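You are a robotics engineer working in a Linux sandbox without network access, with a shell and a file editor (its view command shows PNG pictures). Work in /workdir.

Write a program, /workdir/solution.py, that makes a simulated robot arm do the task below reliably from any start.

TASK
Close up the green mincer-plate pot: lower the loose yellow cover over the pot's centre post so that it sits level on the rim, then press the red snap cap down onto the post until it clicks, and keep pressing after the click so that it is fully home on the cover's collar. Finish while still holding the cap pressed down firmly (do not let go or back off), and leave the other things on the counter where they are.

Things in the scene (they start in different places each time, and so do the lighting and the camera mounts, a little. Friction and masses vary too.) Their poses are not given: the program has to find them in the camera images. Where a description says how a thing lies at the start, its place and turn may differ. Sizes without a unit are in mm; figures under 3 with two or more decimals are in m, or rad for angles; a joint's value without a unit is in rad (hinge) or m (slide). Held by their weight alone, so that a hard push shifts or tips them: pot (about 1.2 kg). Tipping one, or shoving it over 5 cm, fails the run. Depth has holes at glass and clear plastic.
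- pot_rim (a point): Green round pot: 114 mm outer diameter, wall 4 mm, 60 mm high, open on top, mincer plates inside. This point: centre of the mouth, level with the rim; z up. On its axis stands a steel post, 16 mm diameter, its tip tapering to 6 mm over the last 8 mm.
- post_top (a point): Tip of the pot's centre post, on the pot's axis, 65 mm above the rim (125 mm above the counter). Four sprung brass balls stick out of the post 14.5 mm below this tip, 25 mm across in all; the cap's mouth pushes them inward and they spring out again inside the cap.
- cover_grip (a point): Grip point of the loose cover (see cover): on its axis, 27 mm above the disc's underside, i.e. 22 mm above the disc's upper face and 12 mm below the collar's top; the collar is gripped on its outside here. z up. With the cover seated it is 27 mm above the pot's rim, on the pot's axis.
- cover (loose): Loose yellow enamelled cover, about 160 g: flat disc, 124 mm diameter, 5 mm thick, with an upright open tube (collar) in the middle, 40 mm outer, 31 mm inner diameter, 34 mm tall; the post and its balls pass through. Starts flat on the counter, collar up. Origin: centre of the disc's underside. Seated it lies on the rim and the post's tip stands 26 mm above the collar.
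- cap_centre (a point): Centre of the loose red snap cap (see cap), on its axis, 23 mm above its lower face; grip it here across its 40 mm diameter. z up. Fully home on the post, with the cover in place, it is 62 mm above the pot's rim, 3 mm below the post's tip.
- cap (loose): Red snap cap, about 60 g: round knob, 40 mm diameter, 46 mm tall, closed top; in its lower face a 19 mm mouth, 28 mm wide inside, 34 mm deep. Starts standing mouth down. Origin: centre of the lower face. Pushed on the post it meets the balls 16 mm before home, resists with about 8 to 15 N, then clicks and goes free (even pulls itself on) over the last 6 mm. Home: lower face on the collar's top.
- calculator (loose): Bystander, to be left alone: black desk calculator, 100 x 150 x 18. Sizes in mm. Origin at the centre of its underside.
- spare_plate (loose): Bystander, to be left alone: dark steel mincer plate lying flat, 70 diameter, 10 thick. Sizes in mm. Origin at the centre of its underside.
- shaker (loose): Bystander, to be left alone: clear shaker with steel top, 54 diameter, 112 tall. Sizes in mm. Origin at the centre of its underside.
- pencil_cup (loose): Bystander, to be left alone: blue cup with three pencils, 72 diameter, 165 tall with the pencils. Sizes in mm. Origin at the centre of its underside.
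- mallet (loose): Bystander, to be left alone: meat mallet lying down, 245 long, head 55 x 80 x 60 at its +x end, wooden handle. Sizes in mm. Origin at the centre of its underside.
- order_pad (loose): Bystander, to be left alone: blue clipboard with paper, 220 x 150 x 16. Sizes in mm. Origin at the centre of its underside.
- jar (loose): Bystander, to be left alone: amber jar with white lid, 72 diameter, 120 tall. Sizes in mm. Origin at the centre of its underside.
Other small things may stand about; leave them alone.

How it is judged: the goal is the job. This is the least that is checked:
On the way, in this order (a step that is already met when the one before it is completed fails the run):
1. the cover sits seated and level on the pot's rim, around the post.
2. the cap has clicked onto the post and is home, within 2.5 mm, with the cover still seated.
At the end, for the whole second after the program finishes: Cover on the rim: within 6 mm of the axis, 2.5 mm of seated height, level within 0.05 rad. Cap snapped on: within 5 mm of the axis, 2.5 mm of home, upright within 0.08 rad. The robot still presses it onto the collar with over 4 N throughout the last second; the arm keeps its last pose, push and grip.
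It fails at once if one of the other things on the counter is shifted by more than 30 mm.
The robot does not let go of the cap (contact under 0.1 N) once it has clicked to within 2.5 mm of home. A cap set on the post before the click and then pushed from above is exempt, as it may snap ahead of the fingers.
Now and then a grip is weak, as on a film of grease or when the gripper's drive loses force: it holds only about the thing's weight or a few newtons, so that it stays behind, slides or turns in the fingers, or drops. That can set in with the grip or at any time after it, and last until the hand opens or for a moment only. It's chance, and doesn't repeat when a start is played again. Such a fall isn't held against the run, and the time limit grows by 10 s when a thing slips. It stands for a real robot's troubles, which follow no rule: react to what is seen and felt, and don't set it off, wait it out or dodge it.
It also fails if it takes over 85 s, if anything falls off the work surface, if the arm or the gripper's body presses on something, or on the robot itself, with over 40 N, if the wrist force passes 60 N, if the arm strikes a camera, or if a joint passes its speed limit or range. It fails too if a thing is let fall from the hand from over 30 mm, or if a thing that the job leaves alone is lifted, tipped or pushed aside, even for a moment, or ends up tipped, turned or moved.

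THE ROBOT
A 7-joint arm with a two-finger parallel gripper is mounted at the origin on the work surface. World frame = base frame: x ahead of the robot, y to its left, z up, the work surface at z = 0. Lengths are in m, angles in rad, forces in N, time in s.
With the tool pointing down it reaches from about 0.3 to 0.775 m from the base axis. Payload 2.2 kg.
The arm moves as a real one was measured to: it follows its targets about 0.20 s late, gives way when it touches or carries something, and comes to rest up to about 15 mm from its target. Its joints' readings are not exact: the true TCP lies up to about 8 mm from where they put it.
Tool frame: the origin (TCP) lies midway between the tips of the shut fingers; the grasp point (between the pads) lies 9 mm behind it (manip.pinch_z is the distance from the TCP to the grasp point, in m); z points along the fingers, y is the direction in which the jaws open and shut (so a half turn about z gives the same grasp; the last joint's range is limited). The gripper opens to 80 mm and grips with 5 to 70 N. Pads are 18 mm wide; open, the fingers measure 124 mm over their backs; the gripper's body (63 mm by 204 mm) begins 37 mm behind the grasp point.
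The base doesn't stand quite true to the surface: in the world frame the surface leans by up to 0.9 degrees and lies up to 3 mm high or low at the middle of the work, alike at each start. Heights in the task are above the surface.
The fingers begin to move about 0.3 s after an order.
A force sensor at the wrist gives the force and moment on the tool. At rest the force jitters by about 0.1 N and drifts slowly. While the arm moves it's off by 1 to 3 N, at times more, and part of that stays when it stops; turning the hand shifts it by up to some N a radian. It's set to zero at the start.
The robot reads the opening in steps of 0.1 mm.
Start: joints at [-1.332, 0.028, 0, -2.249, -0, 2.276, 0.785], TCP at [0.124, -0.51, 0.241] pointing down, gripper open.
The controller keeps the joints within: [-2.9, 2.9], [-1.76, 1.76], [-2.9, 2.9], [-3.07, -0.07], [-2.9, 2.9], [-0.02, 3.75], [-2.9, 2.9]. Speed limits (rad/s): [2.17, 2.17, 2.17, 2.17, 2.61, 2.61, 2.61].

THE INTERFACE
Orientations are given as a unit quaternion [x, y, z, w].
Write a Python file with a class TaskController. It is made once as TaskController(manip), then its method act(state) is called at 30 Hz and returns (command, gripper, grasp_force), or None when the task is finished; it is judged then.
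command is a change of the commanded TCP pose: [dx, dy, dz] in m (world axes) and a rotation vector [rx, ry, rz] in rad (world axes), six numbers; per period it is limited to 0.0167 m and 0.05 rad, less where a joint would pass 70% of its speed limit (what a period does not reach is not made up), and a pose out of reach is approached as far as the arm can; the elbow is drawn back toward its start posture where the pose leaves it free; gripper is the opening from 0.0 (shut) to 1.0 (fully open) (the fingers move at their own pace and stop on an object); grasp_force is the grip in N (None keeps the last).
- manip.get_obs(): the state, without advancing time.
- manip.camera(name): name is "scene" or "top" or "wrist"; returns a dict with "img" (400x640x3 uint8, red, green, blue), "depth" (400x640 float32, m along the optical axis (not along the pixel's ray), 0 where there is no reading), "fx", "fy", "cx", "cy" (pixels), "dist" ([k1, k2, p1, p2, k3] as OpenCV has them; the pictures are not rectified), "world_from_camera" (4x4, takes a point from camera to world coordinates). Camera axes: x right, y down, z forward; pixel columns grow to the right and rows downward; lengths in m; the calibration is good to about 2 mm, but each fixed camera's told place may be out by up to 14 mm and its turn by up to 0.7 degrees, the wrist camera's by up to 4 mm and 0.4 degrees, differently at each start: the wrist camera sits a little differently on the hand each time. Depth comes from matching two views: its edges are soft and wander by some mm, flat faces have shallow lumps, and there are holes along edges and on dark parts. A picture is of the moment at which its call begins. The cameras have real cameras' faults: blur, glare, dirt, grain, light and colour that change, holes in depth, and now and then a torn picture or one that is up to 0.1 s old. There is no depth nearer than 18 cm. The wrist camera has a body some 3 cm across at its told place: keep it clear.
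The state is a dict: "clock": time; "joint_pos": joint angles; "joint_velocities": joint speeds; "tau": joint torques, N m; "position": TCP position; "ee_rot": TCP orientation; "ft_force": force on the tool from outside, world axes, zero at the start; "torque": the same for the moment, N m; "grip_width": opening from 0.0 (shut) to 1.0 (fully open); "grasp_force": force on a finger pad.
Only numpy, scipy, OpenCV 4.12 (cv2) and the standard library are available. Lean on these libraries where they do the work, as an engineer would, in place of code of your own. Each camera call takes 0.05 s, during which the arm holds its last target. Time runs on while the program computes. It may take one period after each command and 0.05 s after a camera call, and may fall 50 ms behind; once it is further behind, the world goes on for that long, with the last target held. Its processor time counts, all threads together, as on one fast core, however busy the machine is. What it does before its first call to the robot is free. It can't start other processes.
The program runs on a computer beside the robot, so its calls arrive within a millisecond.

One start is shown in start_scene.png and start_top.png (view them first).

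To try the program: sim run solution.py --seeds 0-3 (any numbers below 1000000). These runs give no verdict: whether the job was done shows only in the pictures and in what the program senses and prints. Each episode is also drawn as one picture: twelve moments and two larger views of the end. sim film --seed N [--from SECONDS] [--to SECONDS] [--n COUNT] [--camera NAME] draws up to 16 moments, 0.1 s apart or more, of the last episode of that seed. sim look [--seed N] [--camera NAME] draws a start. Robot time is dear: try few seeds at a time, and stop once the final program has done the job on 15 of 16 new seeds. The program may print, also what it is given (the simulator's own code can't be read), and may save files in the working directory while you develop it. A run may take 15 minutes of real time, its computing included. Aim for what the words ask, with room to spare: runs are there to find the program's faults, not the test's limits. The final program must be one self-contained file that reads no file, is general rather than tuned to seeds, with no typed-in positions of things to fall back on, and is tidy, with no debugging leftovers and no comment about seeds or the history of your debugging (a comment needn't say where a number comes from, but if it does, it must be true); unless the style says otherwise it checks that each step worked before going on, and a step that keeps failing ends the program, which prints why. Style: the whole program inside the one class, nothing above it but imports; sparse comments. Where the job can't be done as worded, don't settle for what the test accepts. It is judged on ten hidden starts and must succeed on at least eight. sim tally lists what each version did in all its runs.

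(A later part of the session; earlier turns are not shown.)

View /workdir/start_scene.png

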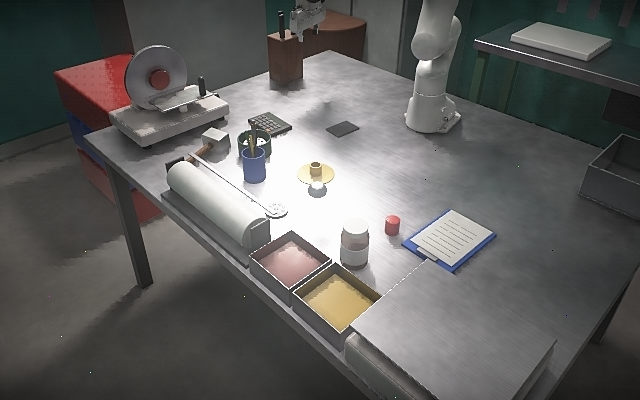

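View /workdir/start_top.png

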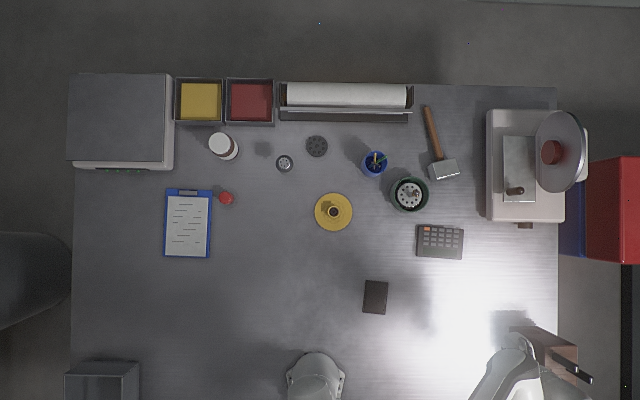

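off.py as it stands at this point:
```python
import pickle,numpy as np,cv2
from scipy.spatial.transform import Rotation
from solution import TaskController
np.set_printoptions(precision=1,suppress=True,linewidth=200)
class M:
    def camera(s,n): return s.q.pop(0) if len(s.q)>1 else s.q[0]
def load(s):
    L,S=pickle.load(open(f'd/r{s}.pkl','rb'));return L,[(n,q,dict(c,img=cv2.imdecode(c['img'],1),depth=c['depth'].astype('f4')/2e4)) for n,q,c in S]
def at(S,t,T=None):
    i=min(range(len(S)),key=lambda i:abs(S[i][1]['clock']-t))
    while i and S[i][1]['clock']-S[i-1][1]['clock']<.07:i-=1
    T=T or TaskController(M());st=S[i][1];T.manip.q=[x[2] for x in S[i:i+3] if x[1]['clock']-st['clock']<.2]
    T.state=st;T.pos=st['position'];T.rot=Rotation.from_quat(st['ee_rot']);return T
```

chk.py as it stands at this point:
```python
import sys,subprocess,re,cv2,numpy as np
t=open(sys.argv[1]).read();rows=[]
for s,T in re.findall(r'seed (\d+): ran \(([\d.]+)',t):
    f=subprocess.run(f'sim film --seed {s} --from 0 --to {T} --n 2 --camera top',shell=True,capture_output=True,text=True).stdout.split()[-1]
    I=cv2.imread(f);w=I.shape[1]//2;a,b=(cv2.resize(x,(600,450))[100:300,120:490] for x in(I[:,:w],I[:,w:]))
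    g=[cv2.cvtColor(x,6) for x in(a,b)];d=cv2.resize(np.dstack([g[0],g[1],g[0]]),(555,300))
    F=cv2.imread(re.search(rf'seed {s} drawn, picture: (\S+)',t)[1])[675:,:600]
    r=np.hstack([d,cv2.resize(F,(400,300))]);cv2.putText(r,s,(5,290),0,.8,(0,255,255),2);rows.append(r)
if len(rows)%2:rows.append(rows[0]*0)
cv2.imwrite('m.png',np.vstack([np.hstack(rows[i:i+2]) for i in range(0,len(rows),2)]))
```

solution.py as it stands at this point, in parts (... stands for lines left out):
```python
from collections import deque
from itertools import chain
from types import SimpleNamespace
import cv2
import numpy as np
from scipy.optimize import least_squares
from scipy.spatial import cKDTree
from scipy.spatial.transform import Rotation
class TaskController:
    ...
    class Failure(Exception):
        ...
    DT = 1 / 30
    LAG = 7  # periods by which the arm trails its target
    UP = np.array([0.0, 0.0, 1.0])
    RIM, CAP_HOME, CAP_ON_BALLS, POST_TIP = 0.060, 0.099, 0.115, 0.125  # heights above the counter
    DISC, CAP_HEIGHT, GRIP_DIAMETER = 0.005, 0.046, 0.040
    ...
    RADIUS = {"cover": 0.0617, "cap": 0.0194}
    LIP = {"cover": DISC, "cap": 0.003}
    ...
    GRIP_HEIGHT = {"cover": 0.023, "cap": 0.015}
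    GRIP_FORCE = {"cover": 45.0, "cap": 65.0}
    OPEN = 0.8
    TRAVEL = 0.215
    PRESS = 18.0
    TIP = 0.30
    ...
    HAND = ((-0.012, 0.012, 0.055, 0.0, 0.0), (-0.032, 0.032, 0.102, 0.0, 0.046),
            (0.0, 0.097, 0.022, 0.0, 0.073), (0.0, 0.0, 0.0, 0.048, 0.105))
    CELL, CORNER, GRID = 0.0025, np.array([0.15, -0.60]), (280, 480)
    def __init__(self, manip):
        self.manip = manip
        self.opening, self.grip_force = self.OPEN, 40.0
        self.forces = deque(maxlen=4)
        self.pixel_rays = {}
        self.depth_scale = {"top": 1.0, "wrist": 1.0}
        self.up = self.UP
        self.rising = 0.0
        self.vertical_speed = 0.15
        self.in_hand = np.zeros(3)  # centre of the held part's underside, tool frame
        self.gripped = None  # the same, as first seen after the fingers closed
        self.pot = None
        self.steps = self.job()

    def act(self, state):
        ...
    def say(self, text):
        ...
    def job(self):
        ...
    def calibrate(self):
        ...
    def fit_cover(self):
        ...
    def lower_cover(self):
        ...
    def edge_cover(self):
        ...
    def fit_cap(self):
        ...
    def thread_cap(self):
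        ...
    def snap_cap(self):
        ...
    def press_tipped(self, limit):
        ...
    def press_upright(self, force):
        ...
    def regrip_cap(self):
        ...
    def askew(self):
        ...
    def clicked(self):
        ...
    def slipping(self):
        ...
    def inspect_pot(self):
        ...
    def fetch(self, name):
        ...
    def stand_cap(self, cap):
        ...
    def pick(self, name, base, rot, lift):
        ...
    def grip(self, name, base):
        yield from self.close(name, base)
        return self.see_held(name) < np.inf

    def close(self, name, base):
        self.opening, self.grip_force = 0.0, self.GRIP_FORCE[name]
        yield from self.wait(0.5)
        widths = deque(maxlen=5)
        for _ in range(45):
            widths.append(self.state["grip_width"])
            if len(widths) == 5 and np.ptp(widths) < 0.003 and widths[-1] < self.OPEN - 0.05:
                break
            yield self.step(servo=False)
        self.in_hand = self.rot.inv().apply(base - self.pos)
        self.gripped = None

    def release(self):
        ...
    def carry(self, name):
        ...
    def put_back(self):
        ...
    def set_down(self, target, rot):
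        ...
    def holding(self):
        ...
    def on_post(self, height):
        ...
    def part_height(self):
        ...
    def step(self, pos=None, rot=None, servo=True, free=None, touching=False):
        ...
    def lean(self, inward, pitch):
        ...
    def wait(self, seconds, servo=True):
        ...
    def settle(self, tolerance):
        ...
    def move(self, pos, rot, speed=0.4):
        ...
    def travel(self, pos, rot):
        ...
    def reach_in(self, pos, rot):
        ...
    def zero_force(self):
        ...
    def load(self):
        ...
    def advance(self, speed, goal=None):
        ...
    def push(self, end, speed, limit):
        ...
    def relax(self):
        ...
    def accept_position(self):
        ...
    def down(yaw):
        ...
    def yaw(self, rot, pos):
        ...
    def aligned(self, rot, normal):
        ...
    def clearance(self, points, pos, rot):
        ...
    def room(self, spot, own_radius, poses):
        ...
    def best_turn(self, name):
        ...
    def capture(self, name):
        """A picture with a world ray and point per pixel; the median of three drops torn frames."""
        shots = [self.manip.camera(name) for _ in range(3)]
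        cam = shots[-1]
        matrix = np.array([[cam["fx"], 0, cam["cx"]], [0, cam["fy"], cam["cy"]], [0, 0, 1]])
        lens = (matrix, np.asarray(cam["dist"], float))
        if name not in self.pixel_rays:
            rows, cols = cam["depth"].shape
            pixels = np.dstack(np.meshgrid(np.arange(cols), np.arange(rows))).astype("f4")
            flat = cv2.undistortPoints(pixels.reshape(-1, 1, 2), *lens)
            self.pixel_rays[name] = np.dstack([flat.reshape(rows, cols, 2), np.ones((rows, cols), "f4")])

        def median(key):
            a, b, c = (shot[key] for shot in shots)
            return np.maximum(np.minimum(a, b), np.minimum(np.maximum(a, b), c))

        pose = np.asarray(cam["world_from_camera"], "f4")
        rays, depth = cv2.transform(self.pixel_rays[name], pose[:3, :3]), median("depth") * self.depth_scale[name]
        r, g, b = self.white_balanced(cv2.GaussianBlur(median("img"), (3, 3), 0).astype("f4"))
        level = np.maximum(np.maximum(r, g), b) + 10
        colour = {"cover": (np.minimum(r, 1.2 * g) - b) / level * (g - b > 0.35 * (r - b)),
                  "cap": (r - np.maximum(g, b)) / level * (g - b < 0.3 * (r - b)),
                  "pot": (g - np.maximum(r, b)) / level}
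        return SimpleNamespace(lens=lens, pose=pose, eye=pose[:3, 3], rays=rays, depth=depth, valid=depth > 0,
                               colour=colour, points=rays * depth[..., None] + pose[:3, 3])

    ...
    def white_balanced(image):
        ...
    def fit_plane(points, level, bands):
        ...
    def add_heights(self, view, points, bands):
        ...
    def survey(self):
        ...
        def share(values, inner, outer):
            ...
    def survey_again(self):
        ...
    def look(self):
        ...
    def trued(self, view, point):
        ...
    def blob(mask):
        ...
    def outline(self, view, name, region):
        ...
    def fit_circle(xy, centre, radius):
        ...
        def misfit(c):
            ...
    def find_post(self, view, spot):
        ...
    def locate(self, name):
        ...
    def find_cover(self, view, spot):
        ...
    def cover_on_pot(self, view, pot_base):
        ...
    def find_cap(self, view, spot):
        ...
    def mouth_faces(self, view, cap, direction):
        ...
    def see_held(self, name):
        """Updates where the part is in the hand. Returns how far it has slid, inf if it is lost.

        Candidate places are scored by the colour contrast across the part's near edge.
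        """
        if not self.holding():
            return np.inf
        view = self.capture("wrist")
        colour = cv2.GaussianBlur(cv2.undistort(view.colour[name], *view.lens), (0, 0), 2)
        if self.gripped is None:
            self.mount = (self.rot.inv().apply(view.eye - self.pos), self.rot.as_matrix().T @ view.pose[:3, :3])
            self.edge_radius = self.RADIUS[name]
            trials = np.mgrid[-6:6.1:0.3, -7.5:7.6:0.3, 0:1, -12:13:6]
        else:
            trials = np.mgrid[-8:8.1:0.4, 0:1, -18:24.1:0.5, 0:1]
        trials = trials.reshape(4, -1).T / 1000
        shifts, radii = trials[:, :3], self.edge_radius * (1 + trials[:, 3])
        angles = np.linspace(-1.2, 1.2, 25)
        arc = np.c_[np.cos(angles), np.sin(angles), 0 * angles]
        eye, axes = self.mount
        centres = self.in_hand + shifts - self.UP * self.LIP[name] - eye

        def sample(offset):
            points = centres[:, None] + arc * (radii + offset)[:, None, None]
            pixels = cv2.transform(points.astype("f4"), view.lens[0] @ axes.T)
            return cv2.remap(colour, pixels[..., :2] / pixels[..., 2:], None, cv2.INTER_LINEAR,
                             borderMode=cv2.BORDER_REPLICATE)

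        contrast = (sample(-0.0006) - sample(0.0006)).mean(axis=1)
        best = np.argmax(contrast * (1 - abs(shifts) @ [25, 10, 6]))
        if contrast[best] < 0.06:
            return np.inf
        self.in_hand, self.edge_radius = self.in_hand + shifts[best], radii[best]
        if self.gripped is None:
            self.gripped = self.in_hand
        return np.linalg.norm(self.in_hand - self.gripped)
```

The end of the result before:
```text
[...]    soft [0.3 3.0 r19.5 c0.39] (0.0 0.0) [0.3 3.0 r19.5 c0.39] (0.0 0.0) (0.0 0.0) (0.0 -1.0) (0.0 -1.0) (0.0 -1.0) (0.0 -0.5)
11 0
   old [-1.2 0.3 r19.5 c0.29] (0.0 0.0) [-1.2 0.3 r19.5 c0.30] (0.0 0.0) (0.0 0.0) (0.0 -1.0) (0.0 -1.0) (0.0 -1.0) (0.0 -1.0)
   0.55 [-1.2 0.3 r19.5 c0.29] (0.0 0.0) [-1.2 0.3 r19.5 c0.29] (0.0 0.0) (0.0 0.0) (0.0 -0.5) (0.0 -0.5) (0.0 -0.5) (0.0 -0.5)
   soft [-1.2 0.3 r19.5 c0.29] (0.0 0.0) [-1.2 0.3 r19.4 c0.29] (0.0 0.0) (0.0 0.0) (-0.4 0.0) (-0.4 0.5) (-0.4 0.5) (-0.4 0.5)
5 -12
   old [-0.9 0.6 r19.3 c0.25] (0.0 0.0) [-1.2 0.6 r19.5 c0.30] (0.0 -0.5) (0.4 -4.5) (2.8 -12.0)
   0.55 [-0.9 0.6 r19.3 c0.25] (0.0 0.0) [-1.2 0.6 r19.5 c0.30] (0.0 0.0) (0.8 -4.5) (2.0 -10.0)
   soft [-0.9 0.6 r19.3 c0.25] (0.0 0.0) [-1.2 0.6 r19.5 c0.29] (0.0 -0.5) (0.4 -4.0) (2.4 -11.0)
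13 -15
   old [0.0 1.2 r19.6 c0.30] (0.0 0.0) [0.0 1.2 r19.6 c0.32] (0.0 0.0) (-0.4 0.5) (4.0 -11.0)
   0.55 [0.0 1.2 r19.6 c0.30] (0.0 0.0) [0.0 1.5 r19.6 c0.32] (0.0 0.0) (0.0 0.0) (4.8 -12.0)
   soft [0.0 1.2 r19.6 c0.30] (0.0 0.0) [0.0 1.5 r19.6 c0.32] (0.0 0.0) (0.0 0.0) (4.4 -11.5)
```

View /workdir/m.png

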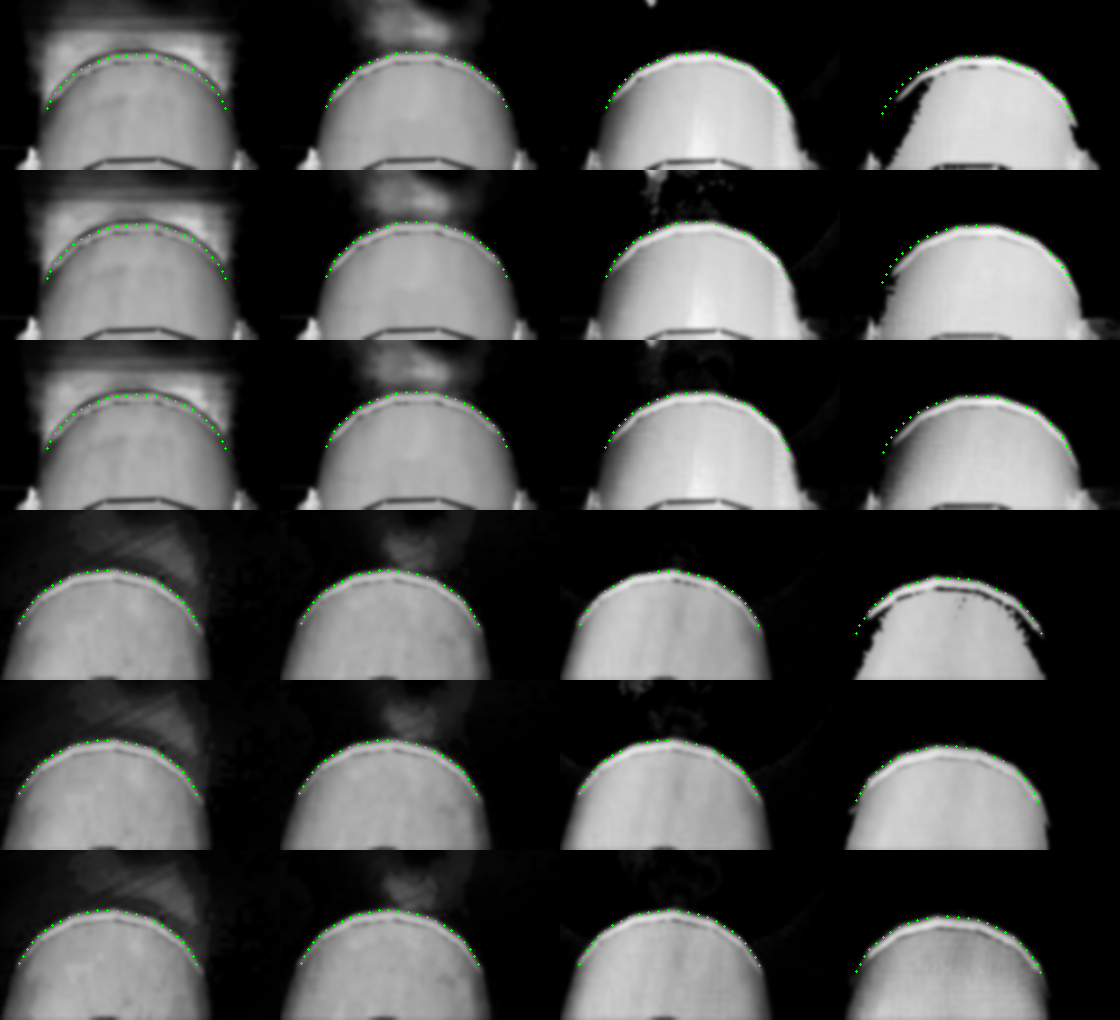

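```bash
cd /workdir; cp solution.py v29.py; python3 - <<'E'
s=open('solution.py').read()
def rep(a,b):
    global s
    assert s.count(a)==1,a
    s=s.replace(a,b)
rep('''        yield from self.close(name, base)
        return self.see_held(name) < np.inf
''','''        yield from self.close(name, base)
        self.see_held(name)
        return self.holding()
''')
rep('''        self.in_hand = self.rot.inv().apply(base - self.pos)
        self.gripped = None
''','''        self.in_hand = self.gripped = self.rot.inv().apply(base - self.pos)
        self.edge_radius, self.seen = self.RADIUS[name], False
''')
rep('''        if self.gripped is None:
            self.mount =''','''        if not self.seen:
            self.mount =''')
rep('''            self.edge_radius = self.RADIUS[name]
            trials''','''            trials''')
rep('np.mgrid[-8:8.1:0.4, 0:1, -18:24.1:0.5, 0:1]','np.mgrid[-8:8.1:0.4, -0.8:0.9:0.4, -18:24.1:0.5, 0:1]')
rep('''        if contrast[best] < 0.06:
''','''        if contrast[best] < (0.06 if self.seen else 0.11):  # on the counter, its reflection can hide the edge
''')
rep('''        if self.gripped is None:
            self.gripped = self.in_hand
''','''        if not self.seen:
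            self.gripped, self.seen = self.in_hand, True
''')
open('solution.py','w').write(s)
E
grep -n 'gripped' solution.py
cat > t20.py <<'E'
from off import *
import time
base=open('solution.py').read().replace("        if contrast[best] <","        self.C=contrast[best]\n        if contrast[best] <")
old='(g - b < 0.3 * (r - b))'
for s,true in ((3070,0),(307,0),(202,-2.5),(201,0),(207,0),(102,0),(105,0),(11,0),(8,0),(5,-12),(13,-15)):
  L,S=load(s);print(s,true)
  for k in ('0.3','0.5'):
    g={};exec(base.replace(old,old.replace('0.3',k)),g);T=g['TaskController'](M());last=-9;o=[]
    for n,st,c in S:
        T.manip.q=[c];T.state=st;T.pos=np.array(st['position']);T.rot=Rotation.from_quat(st['ee_rot'])
        im=c['img'][385:,300:340].reshape(-1,3).mean(0)
        if n!='wrist' or not T.holding():continue
        name='cover' if im[1]-im[2]>.35*(im[0]-im[2]) else 'cap'
        if any(l['grip_width']>.7 for l in L if last<l['clock']<st['clock']):T.seen=False;T.edge_radius=T.RADIUS[name];T.gripped=T.in_hand=np.array([0,0,T.GRIP_HEIGHT[name]])
        last=st['clock'];f=not T.seen;t=time.process_time();r=T.see_held(name);t=time.process_time()-t;d=(T.in_hand-T.gripped)*1e3
        if k=='0.5' and name=='cover':continue
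        o.append('none' if r>9 else '[%s c%.2f]'%(name,T.C) if f else '(%.1f %.1f %.1f)'%tuple(d))
    print('  ',k,' '.join(o[:-3][:8]+['..']+o[-3:]),'%d ms'%(t*1e3))
E
python3 t20.py
```

```text
55:        self.gripped = None  # the same, as first seen after the fingers closed
235:            raise self.Failure("the cap could not be gripped again on the post")
244:        return self.gripped[2] - self.in_hand[2] > 0.005 or self.state["grasp_force"] < self.grip_force / 2
364:        self.in_hand = self.gripped = self.rot.inv().apply(base - self.pos)
842:            self.gripped, self.seen = self.in_hand, True
843:        return np.linalg.norm(self.in_hand - self.gripped)
3070 0
   0.3 [cover c0.38] (0.0 0.0 0.0) (0.0 0.0 0.0) none [cap c0.25] .. (-0.4 0.4 0.5) (0.0 0.4 0.0) (0.0 0.8 -1.5) 57 ms
   0.5 none [cap c0.25] .. (0.0 0.4 0.0) (0.0 0.4 0.5) (0.0 0.8 -1.0) 49 ms
307 0
   0.3 [cover c0.38] (0.0 0.0 0.0) (0.0 0.0 0.0) none [cap c0.25] (0.0 0.4 -0.5) .. (0.0 0.4 -0.5) (0.0 0.4 0.0) (-0.4 0.8 -1.0) 51 ms
   0.5 none [cap c0.25] (0.0 0.4 0.0) .. (0.0 0.4 0.0) (0.0 0.4 0.0) (0.0 0.8 -1.5) 53 ms
202 -2.5
   0.3 [cover c0.34] (2.0 0.0 -0.5) [cover c0.36] (0.0 0.0 0.5) (0.0 0.0 0.5) [cap c0.24] (0.0 0.0 0.0) (0.0 0.0 0.0) .. (1.2 0.4 -5.0) (1.2 0.4 -5.0) (1.6 0.4 -5.5) 52 ms
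   0.5 [cap c0.24] (0.0 0.0 0.0) (0.4 0.0 -0.5) (0.4 0.0 -0.5) (0.8 0.0 -3.0) (0.8 0.0 -3.0) (0.8 0.4 -3.5) .. (1.2 0.4 -4.5) (1.2 0.4 -4.5) (1.2 0.4 -4.5) 48 ms
201 0
   0.3 [cover c0.38] (0.0 0.0 0.0) (0.0 0.4 4.5) [cap c0.26] (0.0 0.0 0.0) (0.0 0.0 0.0) (0.0 0.0 0.0) (0.0 0.8 -1.5) .. (0.4 0.8 -1.5) (0.4 0.8 -1.5) (0.4 0.8 -1.5) 45 ms
   0.5 [cap c0.26] (0.0 0.0 0.0) (0.0 0.0 0.0) (0.0 0.0 0.0) (0.0 0.8 -1.0) .. (0.4 0.8 -1.0) (0.4 0.8 -1.0) (0.4 0.8 -1.0) 49 ms
207 0
   0.3 [cover c0.39] (-0.4 0.0 0.0) [cover c0.39] (0.0 0.0 -1.0) (0.0 0.0 -0.5) [cap c0.37] (0.0 0.0 0.0) (0.0 0.0 0.0) .. (0.0 0.4 -1.5) (0.0 0.4 -1.5) (0.0 0.4 -1.5) 40 ms
   0.5 [cap c0.37] (0.0 0.0 0.0) (0.0 0.0 0.0) (0.4 0.0 -0.5) (0.4 0.8 -2.0) .. (0.4 0.4 -2.0) (0.4 0.4 -2.0) (0.8 0.4 -2.5) 50 ms
102 0
   0.3 [cover c0.36] (0.0 0.0 -0.5) (0.0 0.4 0.0) [cap c0.22] (0.0 0.0 0.0) (0.0 0.0 0.0) (0.0 0.0 0.0) (0.0 0.8 -1.0) .. (0.0 0.8 -1.0) (0.0 0.8 -1.0) (0.4 0.8 -1.5) 51 ms
   0.5 [cap c0.21] (0.0 0.0 0.0) (0.0 0.0 0.0) (0.0 0.0 0.0) (0.0 0.8 -0.5) .. (0.0 0.8 -0.5) (0.0 0.8 -0.5) (0.4 0.8 -1.0) 62 ms
105 0
   0.3 [cover c0.43] (0.0 0.0 0.0) (0.0 0.0 0.5) [cap c0.39] (0.0 0.0 0.0) (0.0 0.0 0.0) (0.0 0.0 0.0) (0.0 0.8 -1.0) .. (0.0 0.4 -1.0) (0.0 0.4 -1.0) (0.0 0.8 -0.5) 47 ms
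   0.5 [cap c0.39] (0.0 0.0 0.0) (0.0 0.0 0.0) (0.0 0.0 0.0) (-0.4 0.8 0.0) .. (-0.4 0.8 0.0) (-0.4 0.8 0.0) (-0.4 0.8 0.5) 45 ms
11 0
   0.3 [cover c0.36] (0.0 0.0 -0.5) (0.0 0.0 -0.5) [cap c0.29] (0.0 0.0 0.0) (0.0 0.0 0.0) (0.0 0.0 0.0) (-0.4 0.8 -0.5) .. (-0.4 0.8 0.0) (-0.8 0.8 0.5) (-0.8 0.8 0.5) 45 ms
   0.5 [cap c0.29] (0.0 0.0 0.0) (0.0 0.0 0.0) (0.0 0.0 0.0) (0.0 0.8 -0.5) .. (0.0 0.8 -0.5) (0.0 0.8 -0.5) (0.0 0.8 -0.5) 48 ms
8 0
   0.3 [cover c0.38] (0.0 0.0 -0.5) (0.0 0.0 -0.5) [cap c0.26] (0.0 0.0 0.0) [cap c0.26] (0.0 0.0 0.0) (0.0 0.0 -0.5) .. (-0.4 0.4 -0.5) (-0.4 0.4 -0.5) (-0.4 0.4 -0.5) 46 ms
   0.5 [cap c0.25] (0.0 0.0 0.0) [cap c0.26] (0.0 0.0 0.0) (0.0 0.0 0.0) (0.0 0.0 0.0) (0.0 0.4 -1.0) .. (0.4 0.4 -1.5) (0.4 0.4 -1.5) (0.4 0.4 -1.5) 54 ms
5 -12
   0.3 [cover c0.36] (0.0 0.0 0.0) (0.0 0.0 0.0) [cap c0.25] (0.0 0.0 0.0) (0.0 0.4 -0.5) (0.4 0.0 -4.5) (2.8 0.4 -12.0) .. [cap c0.26] (0.0 0.0 -1.0) (0.4 0.0 -0.5) 51 ms
   0.5 [cap c0.25] (0.0 0.0 0.0) (0.4 0.4 -1.0) (0.8 0.4 -4.5) (2.8 0.4 -11.5) .. [cap c0.29] (0.0 0.4 -1.0) (0.0 0.0 0.5) 48 ms
13 -15
   0.3 [cover c0.39] (0.0 0.0 -0.5) (0.0 0.0 -0.5) [cap c0.30] (0.0 0.0 0.0) .. (0.0 0.4 0.0) (0.0 0.0 -0.5) (5.2 0.4 -13.0) 48 ms
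   0.5 [cap c0.30] (0.0 0.0 0.0) .. (0.0 0.4 0.0) (0.8 0.4 -1.5) (5.6 0.4 -13.5) 45 ms
```

```bash
cd /workdir; sed -i "s/for k in ('0.3','0.5'):/for k in ('[32, 10, 9]','[40, 10, 10]'):/; s/base.replace(old,old.replace('0.3',k))/base.replace('[25, 10, 6]',k)/; s/o\[:-3\]\[:8\]+\['..'\]+o\[-3:\]/o/" t20.py; python3 t20.py | sed 's/(0.0 0.0 0.0)/0/g'
```

```text
3070 0
   [32, 10, 9] [cover c0.38] 0 0 none [cap c0.25] (0.0 0.4 -0.5) (0.0 0.4 0.0) (0.0 0.8 -1.5) 49 ms
   [40, 10, 10] [cover c0.37] (0.0 0.0 -0.5) (0.0 0.0 -0.5) none [cap c0.25] (0.0 0.4 -0.5) (0.0 0.4 0.0) (0.0 0.8 -1.5) 57 ms
307 0
   [32, 10, 9] [cover c0.38] 0 (0.0 0.0 -0.5) none [cap c0.25] (0.0 0.4 -0.5) (0.0 0.4 -0.5) (0.0 0.4 0.0) (-0.4 0.8 -1.0) 46 ms
   [40, 10, 10] [cover c0.38] 0 (0.0 0.0 -0.5) none [cap c0.25] (0.0 0.4 -0.5) (0.0 0.4 -0.5) (0.0 0.4 0.0) (-0.4 0.8 -1.0) 50 ms
202 -2.5
   [32, 10, 9] [cover c0.34] (2.0 0.0 -0.5) [cover c0.36] (0.0 0.0 0.5) (0.0 0.0 0.5) [cap c0.24] 0 0 0 (0.0 0.0 -2.0) (0.0 0.0 -2.0) (0.4 0.4 -3.5) (0.4 0.4 -3.5) (0.4 0.4 -3.5) (0.4 0.4 -3.5) 49 ms
   [40, 10, 10] [cover c0.34] (2.0 0.0 -0.5) [cover c0.36] (0.0 0.0 0.5) (0.0 0.0 0.5) [cap c0.24] 0 0 0 (0.0 0.0 -2.0) (0.0 0.0 -2.0) (0.0 0.4 -3.0) (0.4 0.4 -3.5) (0.4 0.4 -3.5) (0.4 0.4 -3.5) 56 ms
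201 0
   [32, 10, 9] [cover c0.38] 0 (0.0 0.4 4.0) [cap c0.26] 0 0 0 (0.0 0.8 -1.5) (0.0 0.8 -1.0) (0.0 0.8 -1.0) (0.0 0.8 -1.0) 38 ms
   [40, 10, 10] [cover c0.38] 0 (0.0 0.4 4.0) [cap c0.26] 0 0 0 (0.0 0.8 -1.5) (0.0 0.8 -1.0) (0.0 0.8 -1.0) (0.0 0.8 -1.0) 46 ms
207 0
   [32, 10, 9] [cover c0.39] (-0.4 0.0 0.0) [cover c0.39] (0.0 0.0 -0.5) (0.0 0.0 -0.5) [cap c0.37] 0 0 0 (0.0 0.4 -1.5) (0.0 0.4 -1.5) (0.0 0.4 -1.5) (0.0 0.4 -1.5) 38 ms
   [40, 10, 10] [cover c0.39] (-0.4 0.0 0.0) [cover c0.39] (0.0 0.0 -0.5) (0.0 0.0 -0.5) [cap c0.37] 0 0 0 (0.0 0.4 -1.5) (0.0 0.4 -1.5) (0.0 0.4 -1.5) (0.0 0.4 -1.5) 43 ms
102 0
   [32, 10, 9] [cover c0.36] 0 (0.0 0.4 0.0) [cap c0.22] 0 0 0 (0.0 0.8 -1.0) (0.0 0.8 -1.0) (0.0 0.8 -1.0) (0.4 0.8 -1.5) 43 ms
   [40, 10, 10] [cover c0.36] 0 (0.0 0.4 0.0) [cap c0.21] 0 (0.0 0.0 -0.5) (0.0 0.0 -0.5) (0.0 0.8 -1.0) (0.0 0.8 -1.0) (0.0 0.8 -1.0) (0.0 0.8 -1.0) 45 ms
105 0
   [32, 10, 9] [cover c0.43] 0 0 [cap c0.39] 0 0 0 (0.0 0.8 -1.0) (0.0 0.4 -1.0) (0.0 0.4 -1.0) (0.0 0.8 -0.5) 43 ms
   [40, 10, 10] [cover c0.43] 0 0 [cap c0.39] 0 0 0 (0.0 0.8 -1.0) (0.0 0.4 -1.0) (0.0 0.4 -1.0) (0.0 0.8 -0.5) 48 ms
11 0
   [32, 10, 9] [cover c0.36] (0.0 0.0 -0.5) (0.0 0.0 -0.5) [cap c0.29] 0 0 0 (-0.4 0.8 -0.5) (-0.4 0.8 0.0) (-0.4 0.8 0.0) (-0.4 0.8 0.0) 46 ms
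   [40, 10, 10] [cover c0.36] (0.0 0.0 -0.5) (0.0 0.0 -0.5) [cap c0.29] 0 0 0 (0.0 0.8 -1.5) (0.0 0.8 -1.0) (0.0 0.8 -1.0) (0.0 0.8 -1.0) 48 ms
8 0
   [32, 10, 9] [cover c0.38] (0.0 0.0 -0.5) (0.0 0.0 -0.5) [cap c0.26] 0 [cap c0.26] 0 (0.0 0.0 -0.5) (0.0 0.0 -0.5) (-0.4 0.4 -1.0) (-0.4 0.4 -0.5) (-0.4 0.4 -0.5) (-0.4 0.4 -0.5) 50 ms
   [40, 10, 10] [cover c0.38] (0.0 0.0 -0.5) (0.0 0.0 -0.5) [cap c0.26] 0 [cap c0.26] 0 (0.0 0.0 -0.5) (0.0 0.0 -0.5) (-0.4 0.4 -1.0) (-0.4 0.4 -0.5) (-0.4 0.4 -0.5) (-0.4 0.4 -0.5) 56 ms
5 -12
   [32, 10, 9] [cover c0.36] 0 0 [cap c0.25] 0 (0.0 0.0 -0.5) (0.4 -0.4 -4.5) (2.8 0.0 -12.0) [cap c0.26] (0.0 0.0 -1.0) (0.4 0.0 -0.5) 56 ms
   [40, 10, 10] [cover c0.36] 0 0 [cap c0.25] 0 (0.0 0.0 -0.5) (0.4 -0.4 -4.5) (2.8 0.0 -12.0) [cap c0.26] (0.0 0.0 -1.0) (0.4 0.0 -0.5) 52 ms
13 -15
   [32, 10, 9] [cover c0.38] (0.0 0.0 -1.0) (0.0 0.0 -1.0) [cap c0.30] 0 (0.0 0.4 0.0) (0.0 0.0 -0.5) (2.4 0.4 -8.0) 52 ms
   [40, 10, 10] [cover c0.38] (0.0 0.0 -1.0) (0.0 0.0 -1.0) [cap c0.30] 0 (0.0 0.4 0.0) (0.0 0.0 -0.5) (0.4 0.8 -4.5) 60 ms
```

```bash
cd /workdir; sed -i 's/\[25, 10, 6\]/[27, 10, 8]/; s/^        self.pot = None$/        self.seen = False\n        self.pot = None/' solution.py; awk 'length>120' solution.py; sim run solution.py --seeds 400-407 | tee f4.txt | grep -v drawn | sed 's/(forces smoothed.*limit)//'; python3 chk.py f4.txt; sim tally | tail -1
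```

View /workdir/m.png

```text
seed 400: ran (58.79 s, 0.17 s of it while the program computed)
  peaks : {'wrist_N': 44.43, 'joint_speed': 0.61}
  printed:
     19.2 s  the grip on the cover did not hold
     36.3 s  the cover is seated, 2.6 mm aside
     57.3 s  the cap is home (-0.5 mm), held down with 19 N
seed 401: ran (63.66 s, 0.17 s of it while the program computed)
  peaks : {'wrist_N': 46.72, 'joint_speed': 0.48}
  printed:
     35.4 s  the cover is seated, 2.7 mm aside
     44.8 s  the grip on the cap did not hold
     62.2 s  the cap is home (-0.0 mm), held down with 19 N
seed 402: ran (55.36 s, 0.17 s of it while the program computed)
  peaks : {'wrist_N': 46.86, 'joint_speed': 0.31}
  printed:
     32.9 s  the cover is seated, 2.4 mm aside
     53.9 s  the cap is home (+0.6 mm), held down with 19 N
seed 403: ran (52.38 s, 0.17 s of it while the program computed)
  peaks : {'wrist_N': 45.37, 'joint_speed': 0.25}
  printed:
     29.9 s  the cover is seated, 2.2 mm aside
     50.9 s  the cap is home (+0.9 mm), held down with 19 N
seed 404: ran (56.34 s, 0.12 s of it while the program computed)
  peaks : {'wrist_N': 52.62, 'joint_speed': 0.3}
  printed:
     31.9 s  the cover is seated, 3.4 mm aside
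     54.9 s  the cap is home (+0.8 mm), held down with 19 N
seed 405: ran (56.23 s, 0.18 s of it while the program computed)
  peaks : {'wrist_N': 49.38, 'joint_speed': 0.51}
  printed:
     33.0 s  the cover is seated, 2.3 mm aside
     54.8 s  the cap is home (+1.6 mm), held down with 19 N
seed 406: ran (58.64 s, 0.16 s of it while the program computed)
  peaks : {'wrist_N': 43.23, 'joint_speed': 0.47}
  printed:
     36.6 s  the cover is seated, 2.3 mm aside
     57.2 s  the cap is home (-0.1 mm), held down with 19 N
seed 407: ran (54.89 s, 0.21 s of it while the program computed)
  peaks : {'wrist_N': 42.57, 'joint_speed': 0.28}
  printed:
     31.9 s  the cover is seated, 2.6 mm aside
     53.4 s  the cap is home (-0.1 mm), held down with 19 N
8 run
version 32, solution.py as it stands: 8 runs, on seeds 400-407; peak wrist force 53 N, highest fall 0 mm, largest shift of a thing to be left alone 0 mm
```

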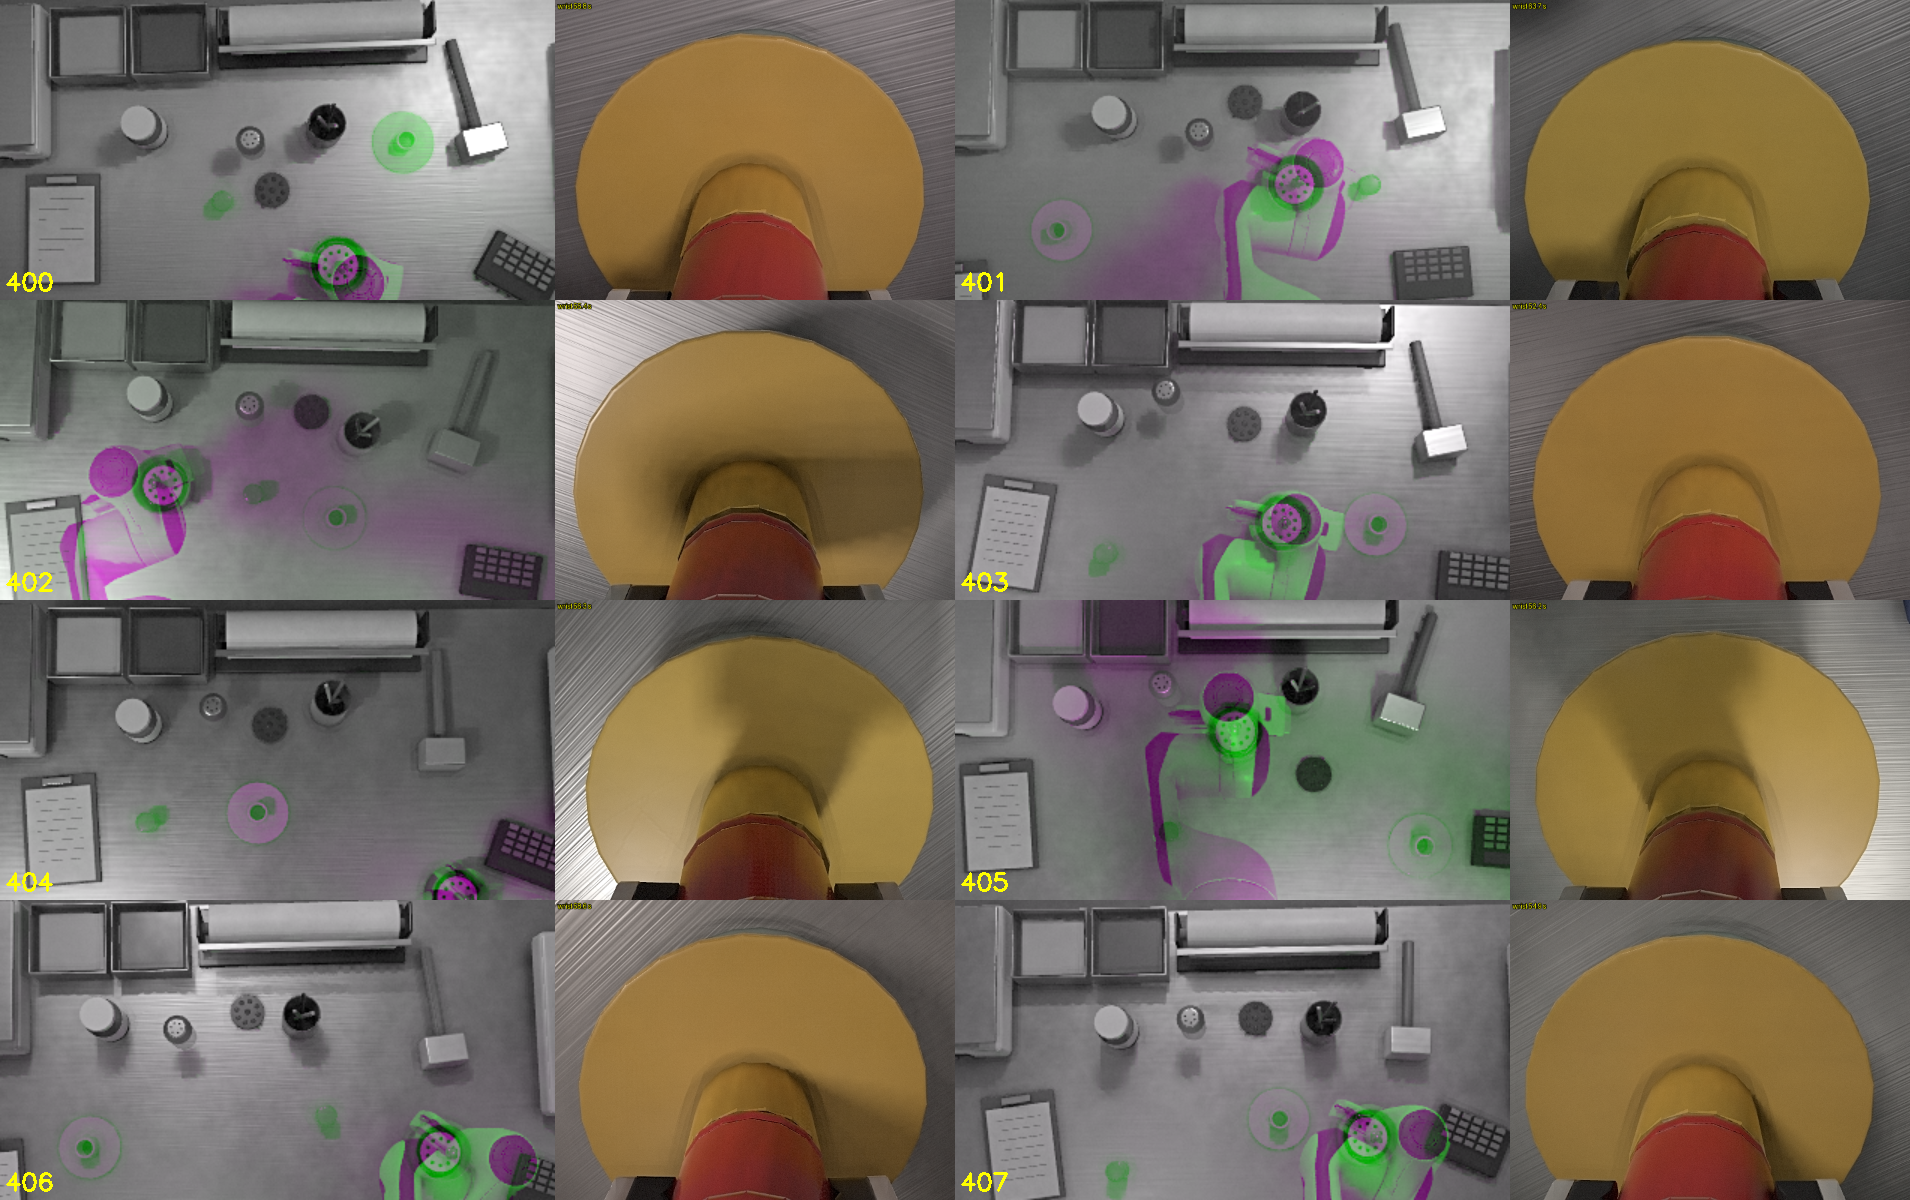

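```bash
cd /workdir; sim run solution.py --seeds 408-415 | tee f5.txt | grep -v drawn | sed 's/(forces smoothed.*limit)//'; python3 chk.py f5.txt; sim tally | tail -8
```

View /workdir/m.png

```text
seed 408: ran (55.41 s, 0.19 s of it while the program computed)
  peaks : {'wrist_N': 45.36, 'joint_speed': 0.42}
  printed:
     33.1 s  the cover is seated, 2.5 mm aside
     54.0 s  the cap is home (-0.8 mm), held down with 19 N
seed 409: ran (55.02 s, 0.2 s of it while the program computed)
  peaks : {'wrist_N': 51.52, 'joint_speed': 0.37}
  printed:
     29.9 s  the cover is seated, 2.4 mm aside
     53.6 s  the cap is home (+0.3 mm), held down with 19 N
seed 410: ran (58.28 s, 0.13 s of it while the program computed)
  peaks : {'wrist_N': 45.78, 'joint_speed': 0.37}
  printed:
     32.0 s  the cover is seated, 2.3 mm aside
     56.8 s  the cap is home (+1.3 mm), held down with 19 N
seed 411: ran (52.88 s, 0.2 s of it while the program computed)
  peaks : {'wrist_N': 49.39, 'joint_speed': 0.37}
  printed:
     30.8 s  the cover is seated, 2.8 mm aside
     51.4 s  the cap is home (-0.7 mm), held down with 19 N
seed 412: ran (60.27 s, 0.15 s of it while the program computed)
  peaks : {'wrist_N': 51.77, 'joint_speed': 0.28}
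  printed:
     35.0 s  the cover is seated, 2.3 mm aside
     58.8 s  the cap is home (-0.0 mm), held down with 19 N
seed 413: ran (58.88 s, 0.17 s of it while the program computed)
  peaks : {'wrist_N': 44.45, 'joint_speed': 0.38}
  printed:
     34.8 s  the cover is seated, 2.1 mm aside
     57.4 s  the cap is home (+0.8 mm), held down with 19 N
seed 414: ran (54.55 s, 0.17 s of it while the program computed)
  peaks : {'wrist_N': 46.42, 'joint_speed': 0.4}
  printed:
     30.6 s  the cover is seated, 2.7 mm aside
     53.1 s  the cap is home (+1.0 mm), held down with 19 N
seed 415: ran (61.47 s, 0.15 s of it while the program computed)
  peaks : {'wrist_N': 53.16, 'joint_speed': 0.38}
  printed:
     16.5 s  the grip on the cover did not hold
     37.2 s  the cover is seated, 3.6 mm aside
     60.0 s  the cap is home (+0.0 mm), held down with 19 N
8 run
version 25, dev.py: 4 runs, on seeds 8,11,102,105; peak wrist force 48 N, highest fall 0 mm, largest shift of a thing to be left alone 0 mm
version 26, solution.py: 8 runs, on seeds 200-207; peak wrist force 53 N, highest fall 0 mm, largest shift of a thing to be left alone 0 mm
version 27, dev.py: 1 runs, on seeds 207; peak wrist force 1 N, highest fall 0 mm, largest shift of a thing to be left alone 0 mm
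version 28, dev.py: 3 runs, on seeds 201-202,207; peak wrist force 46 N, highest fall 0 mm, largest shift of a thing to be left alone 0 mm
version 29, solution.py: 8 runs, on seeds 300-307; peak wrist force 52 N, highest fall 129 mm, largest shift of a thing to be left alone 0 mm
version 30, dev.py: 1 runs, on seeds 307; peak wrist force 49 N, highest fall 0 mm, largest shift of a thing to be left alone 0 mm
version 31, dev.py: 1 runs, on seeds 307; peak wrist force 50 N, highest fall 0 mm, largest shift of a thing to be left alone 0 mm
version 32, solution.py as it stands: 16 runs, on seeds 400-415; peak wrist force 53 N, highest fall 0 mm, largest shift of a thing to be left alone 0 mm
```

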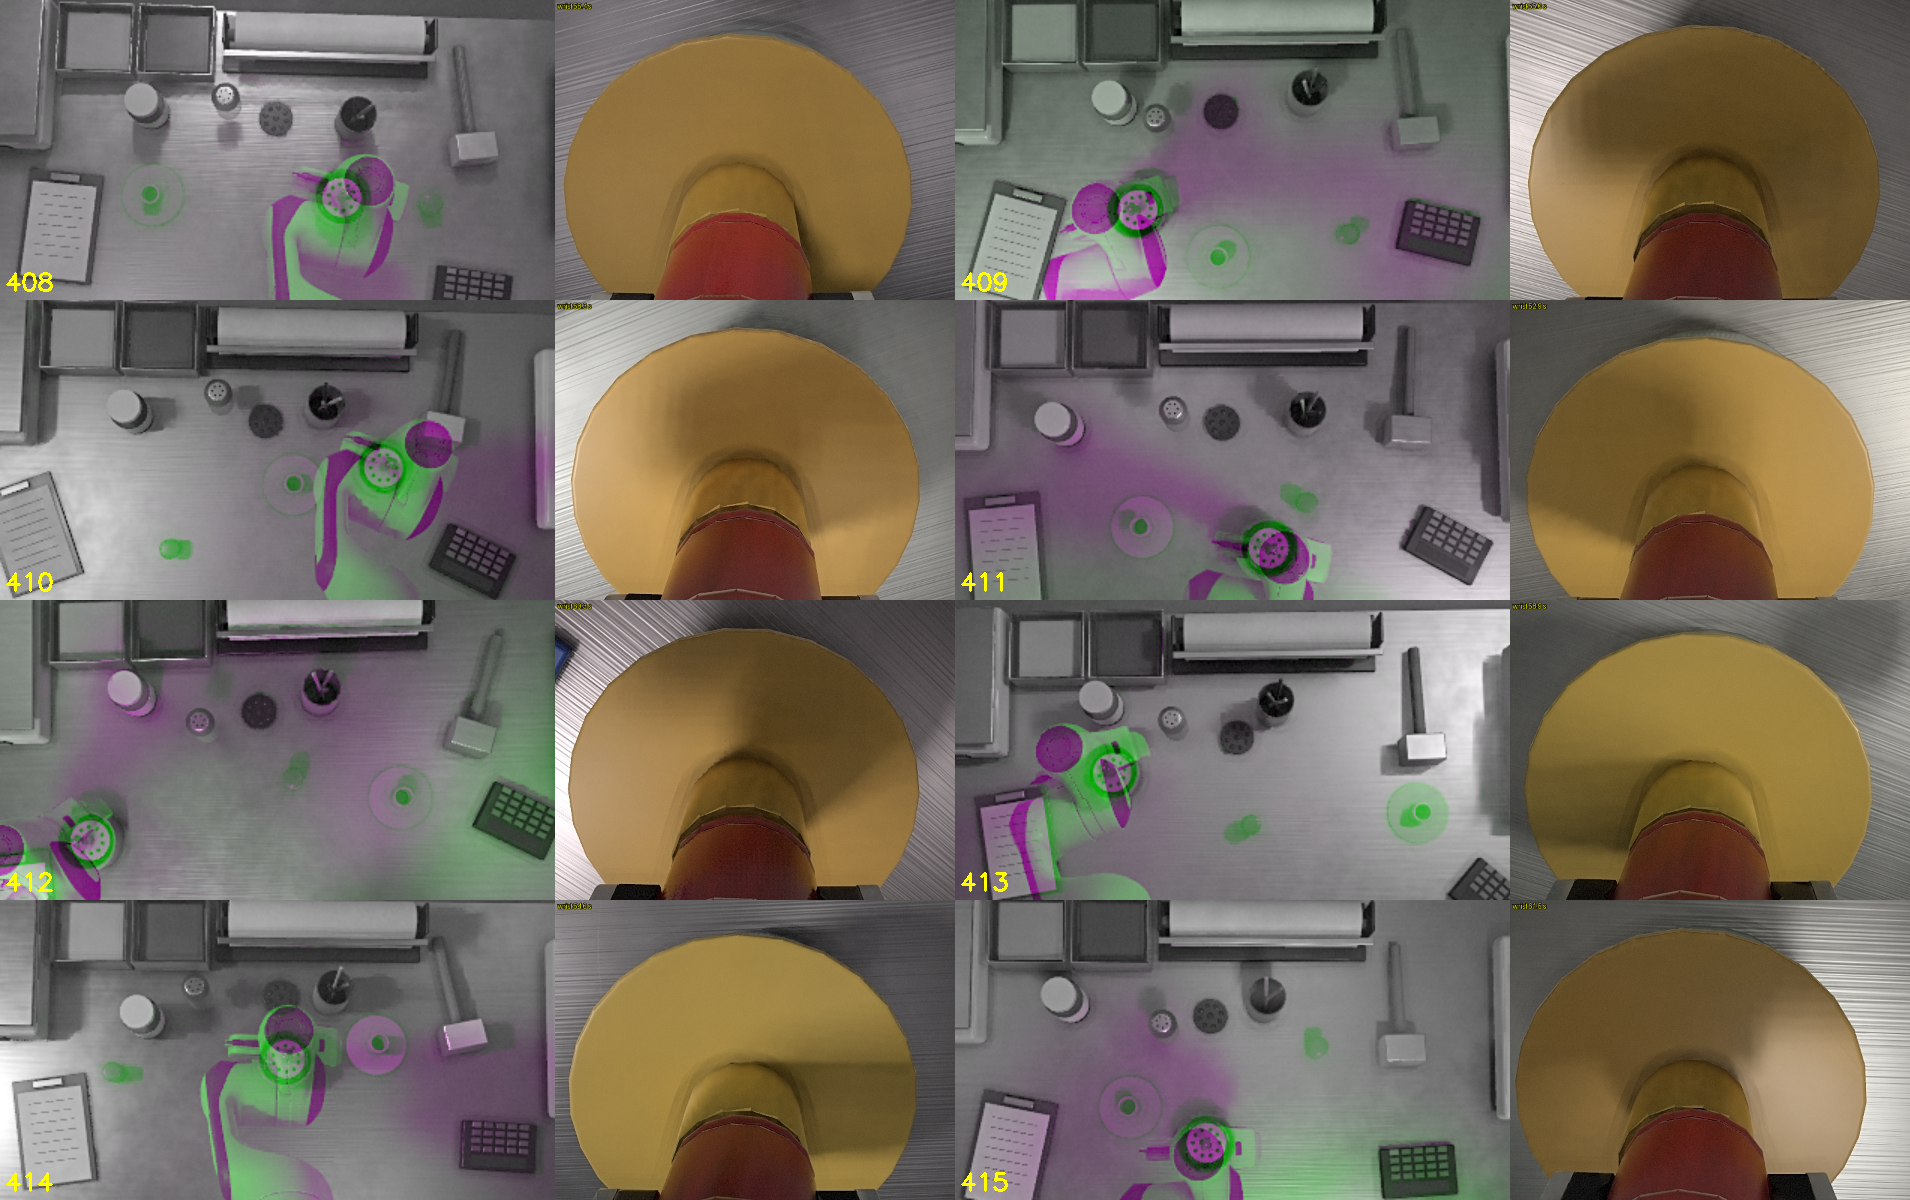

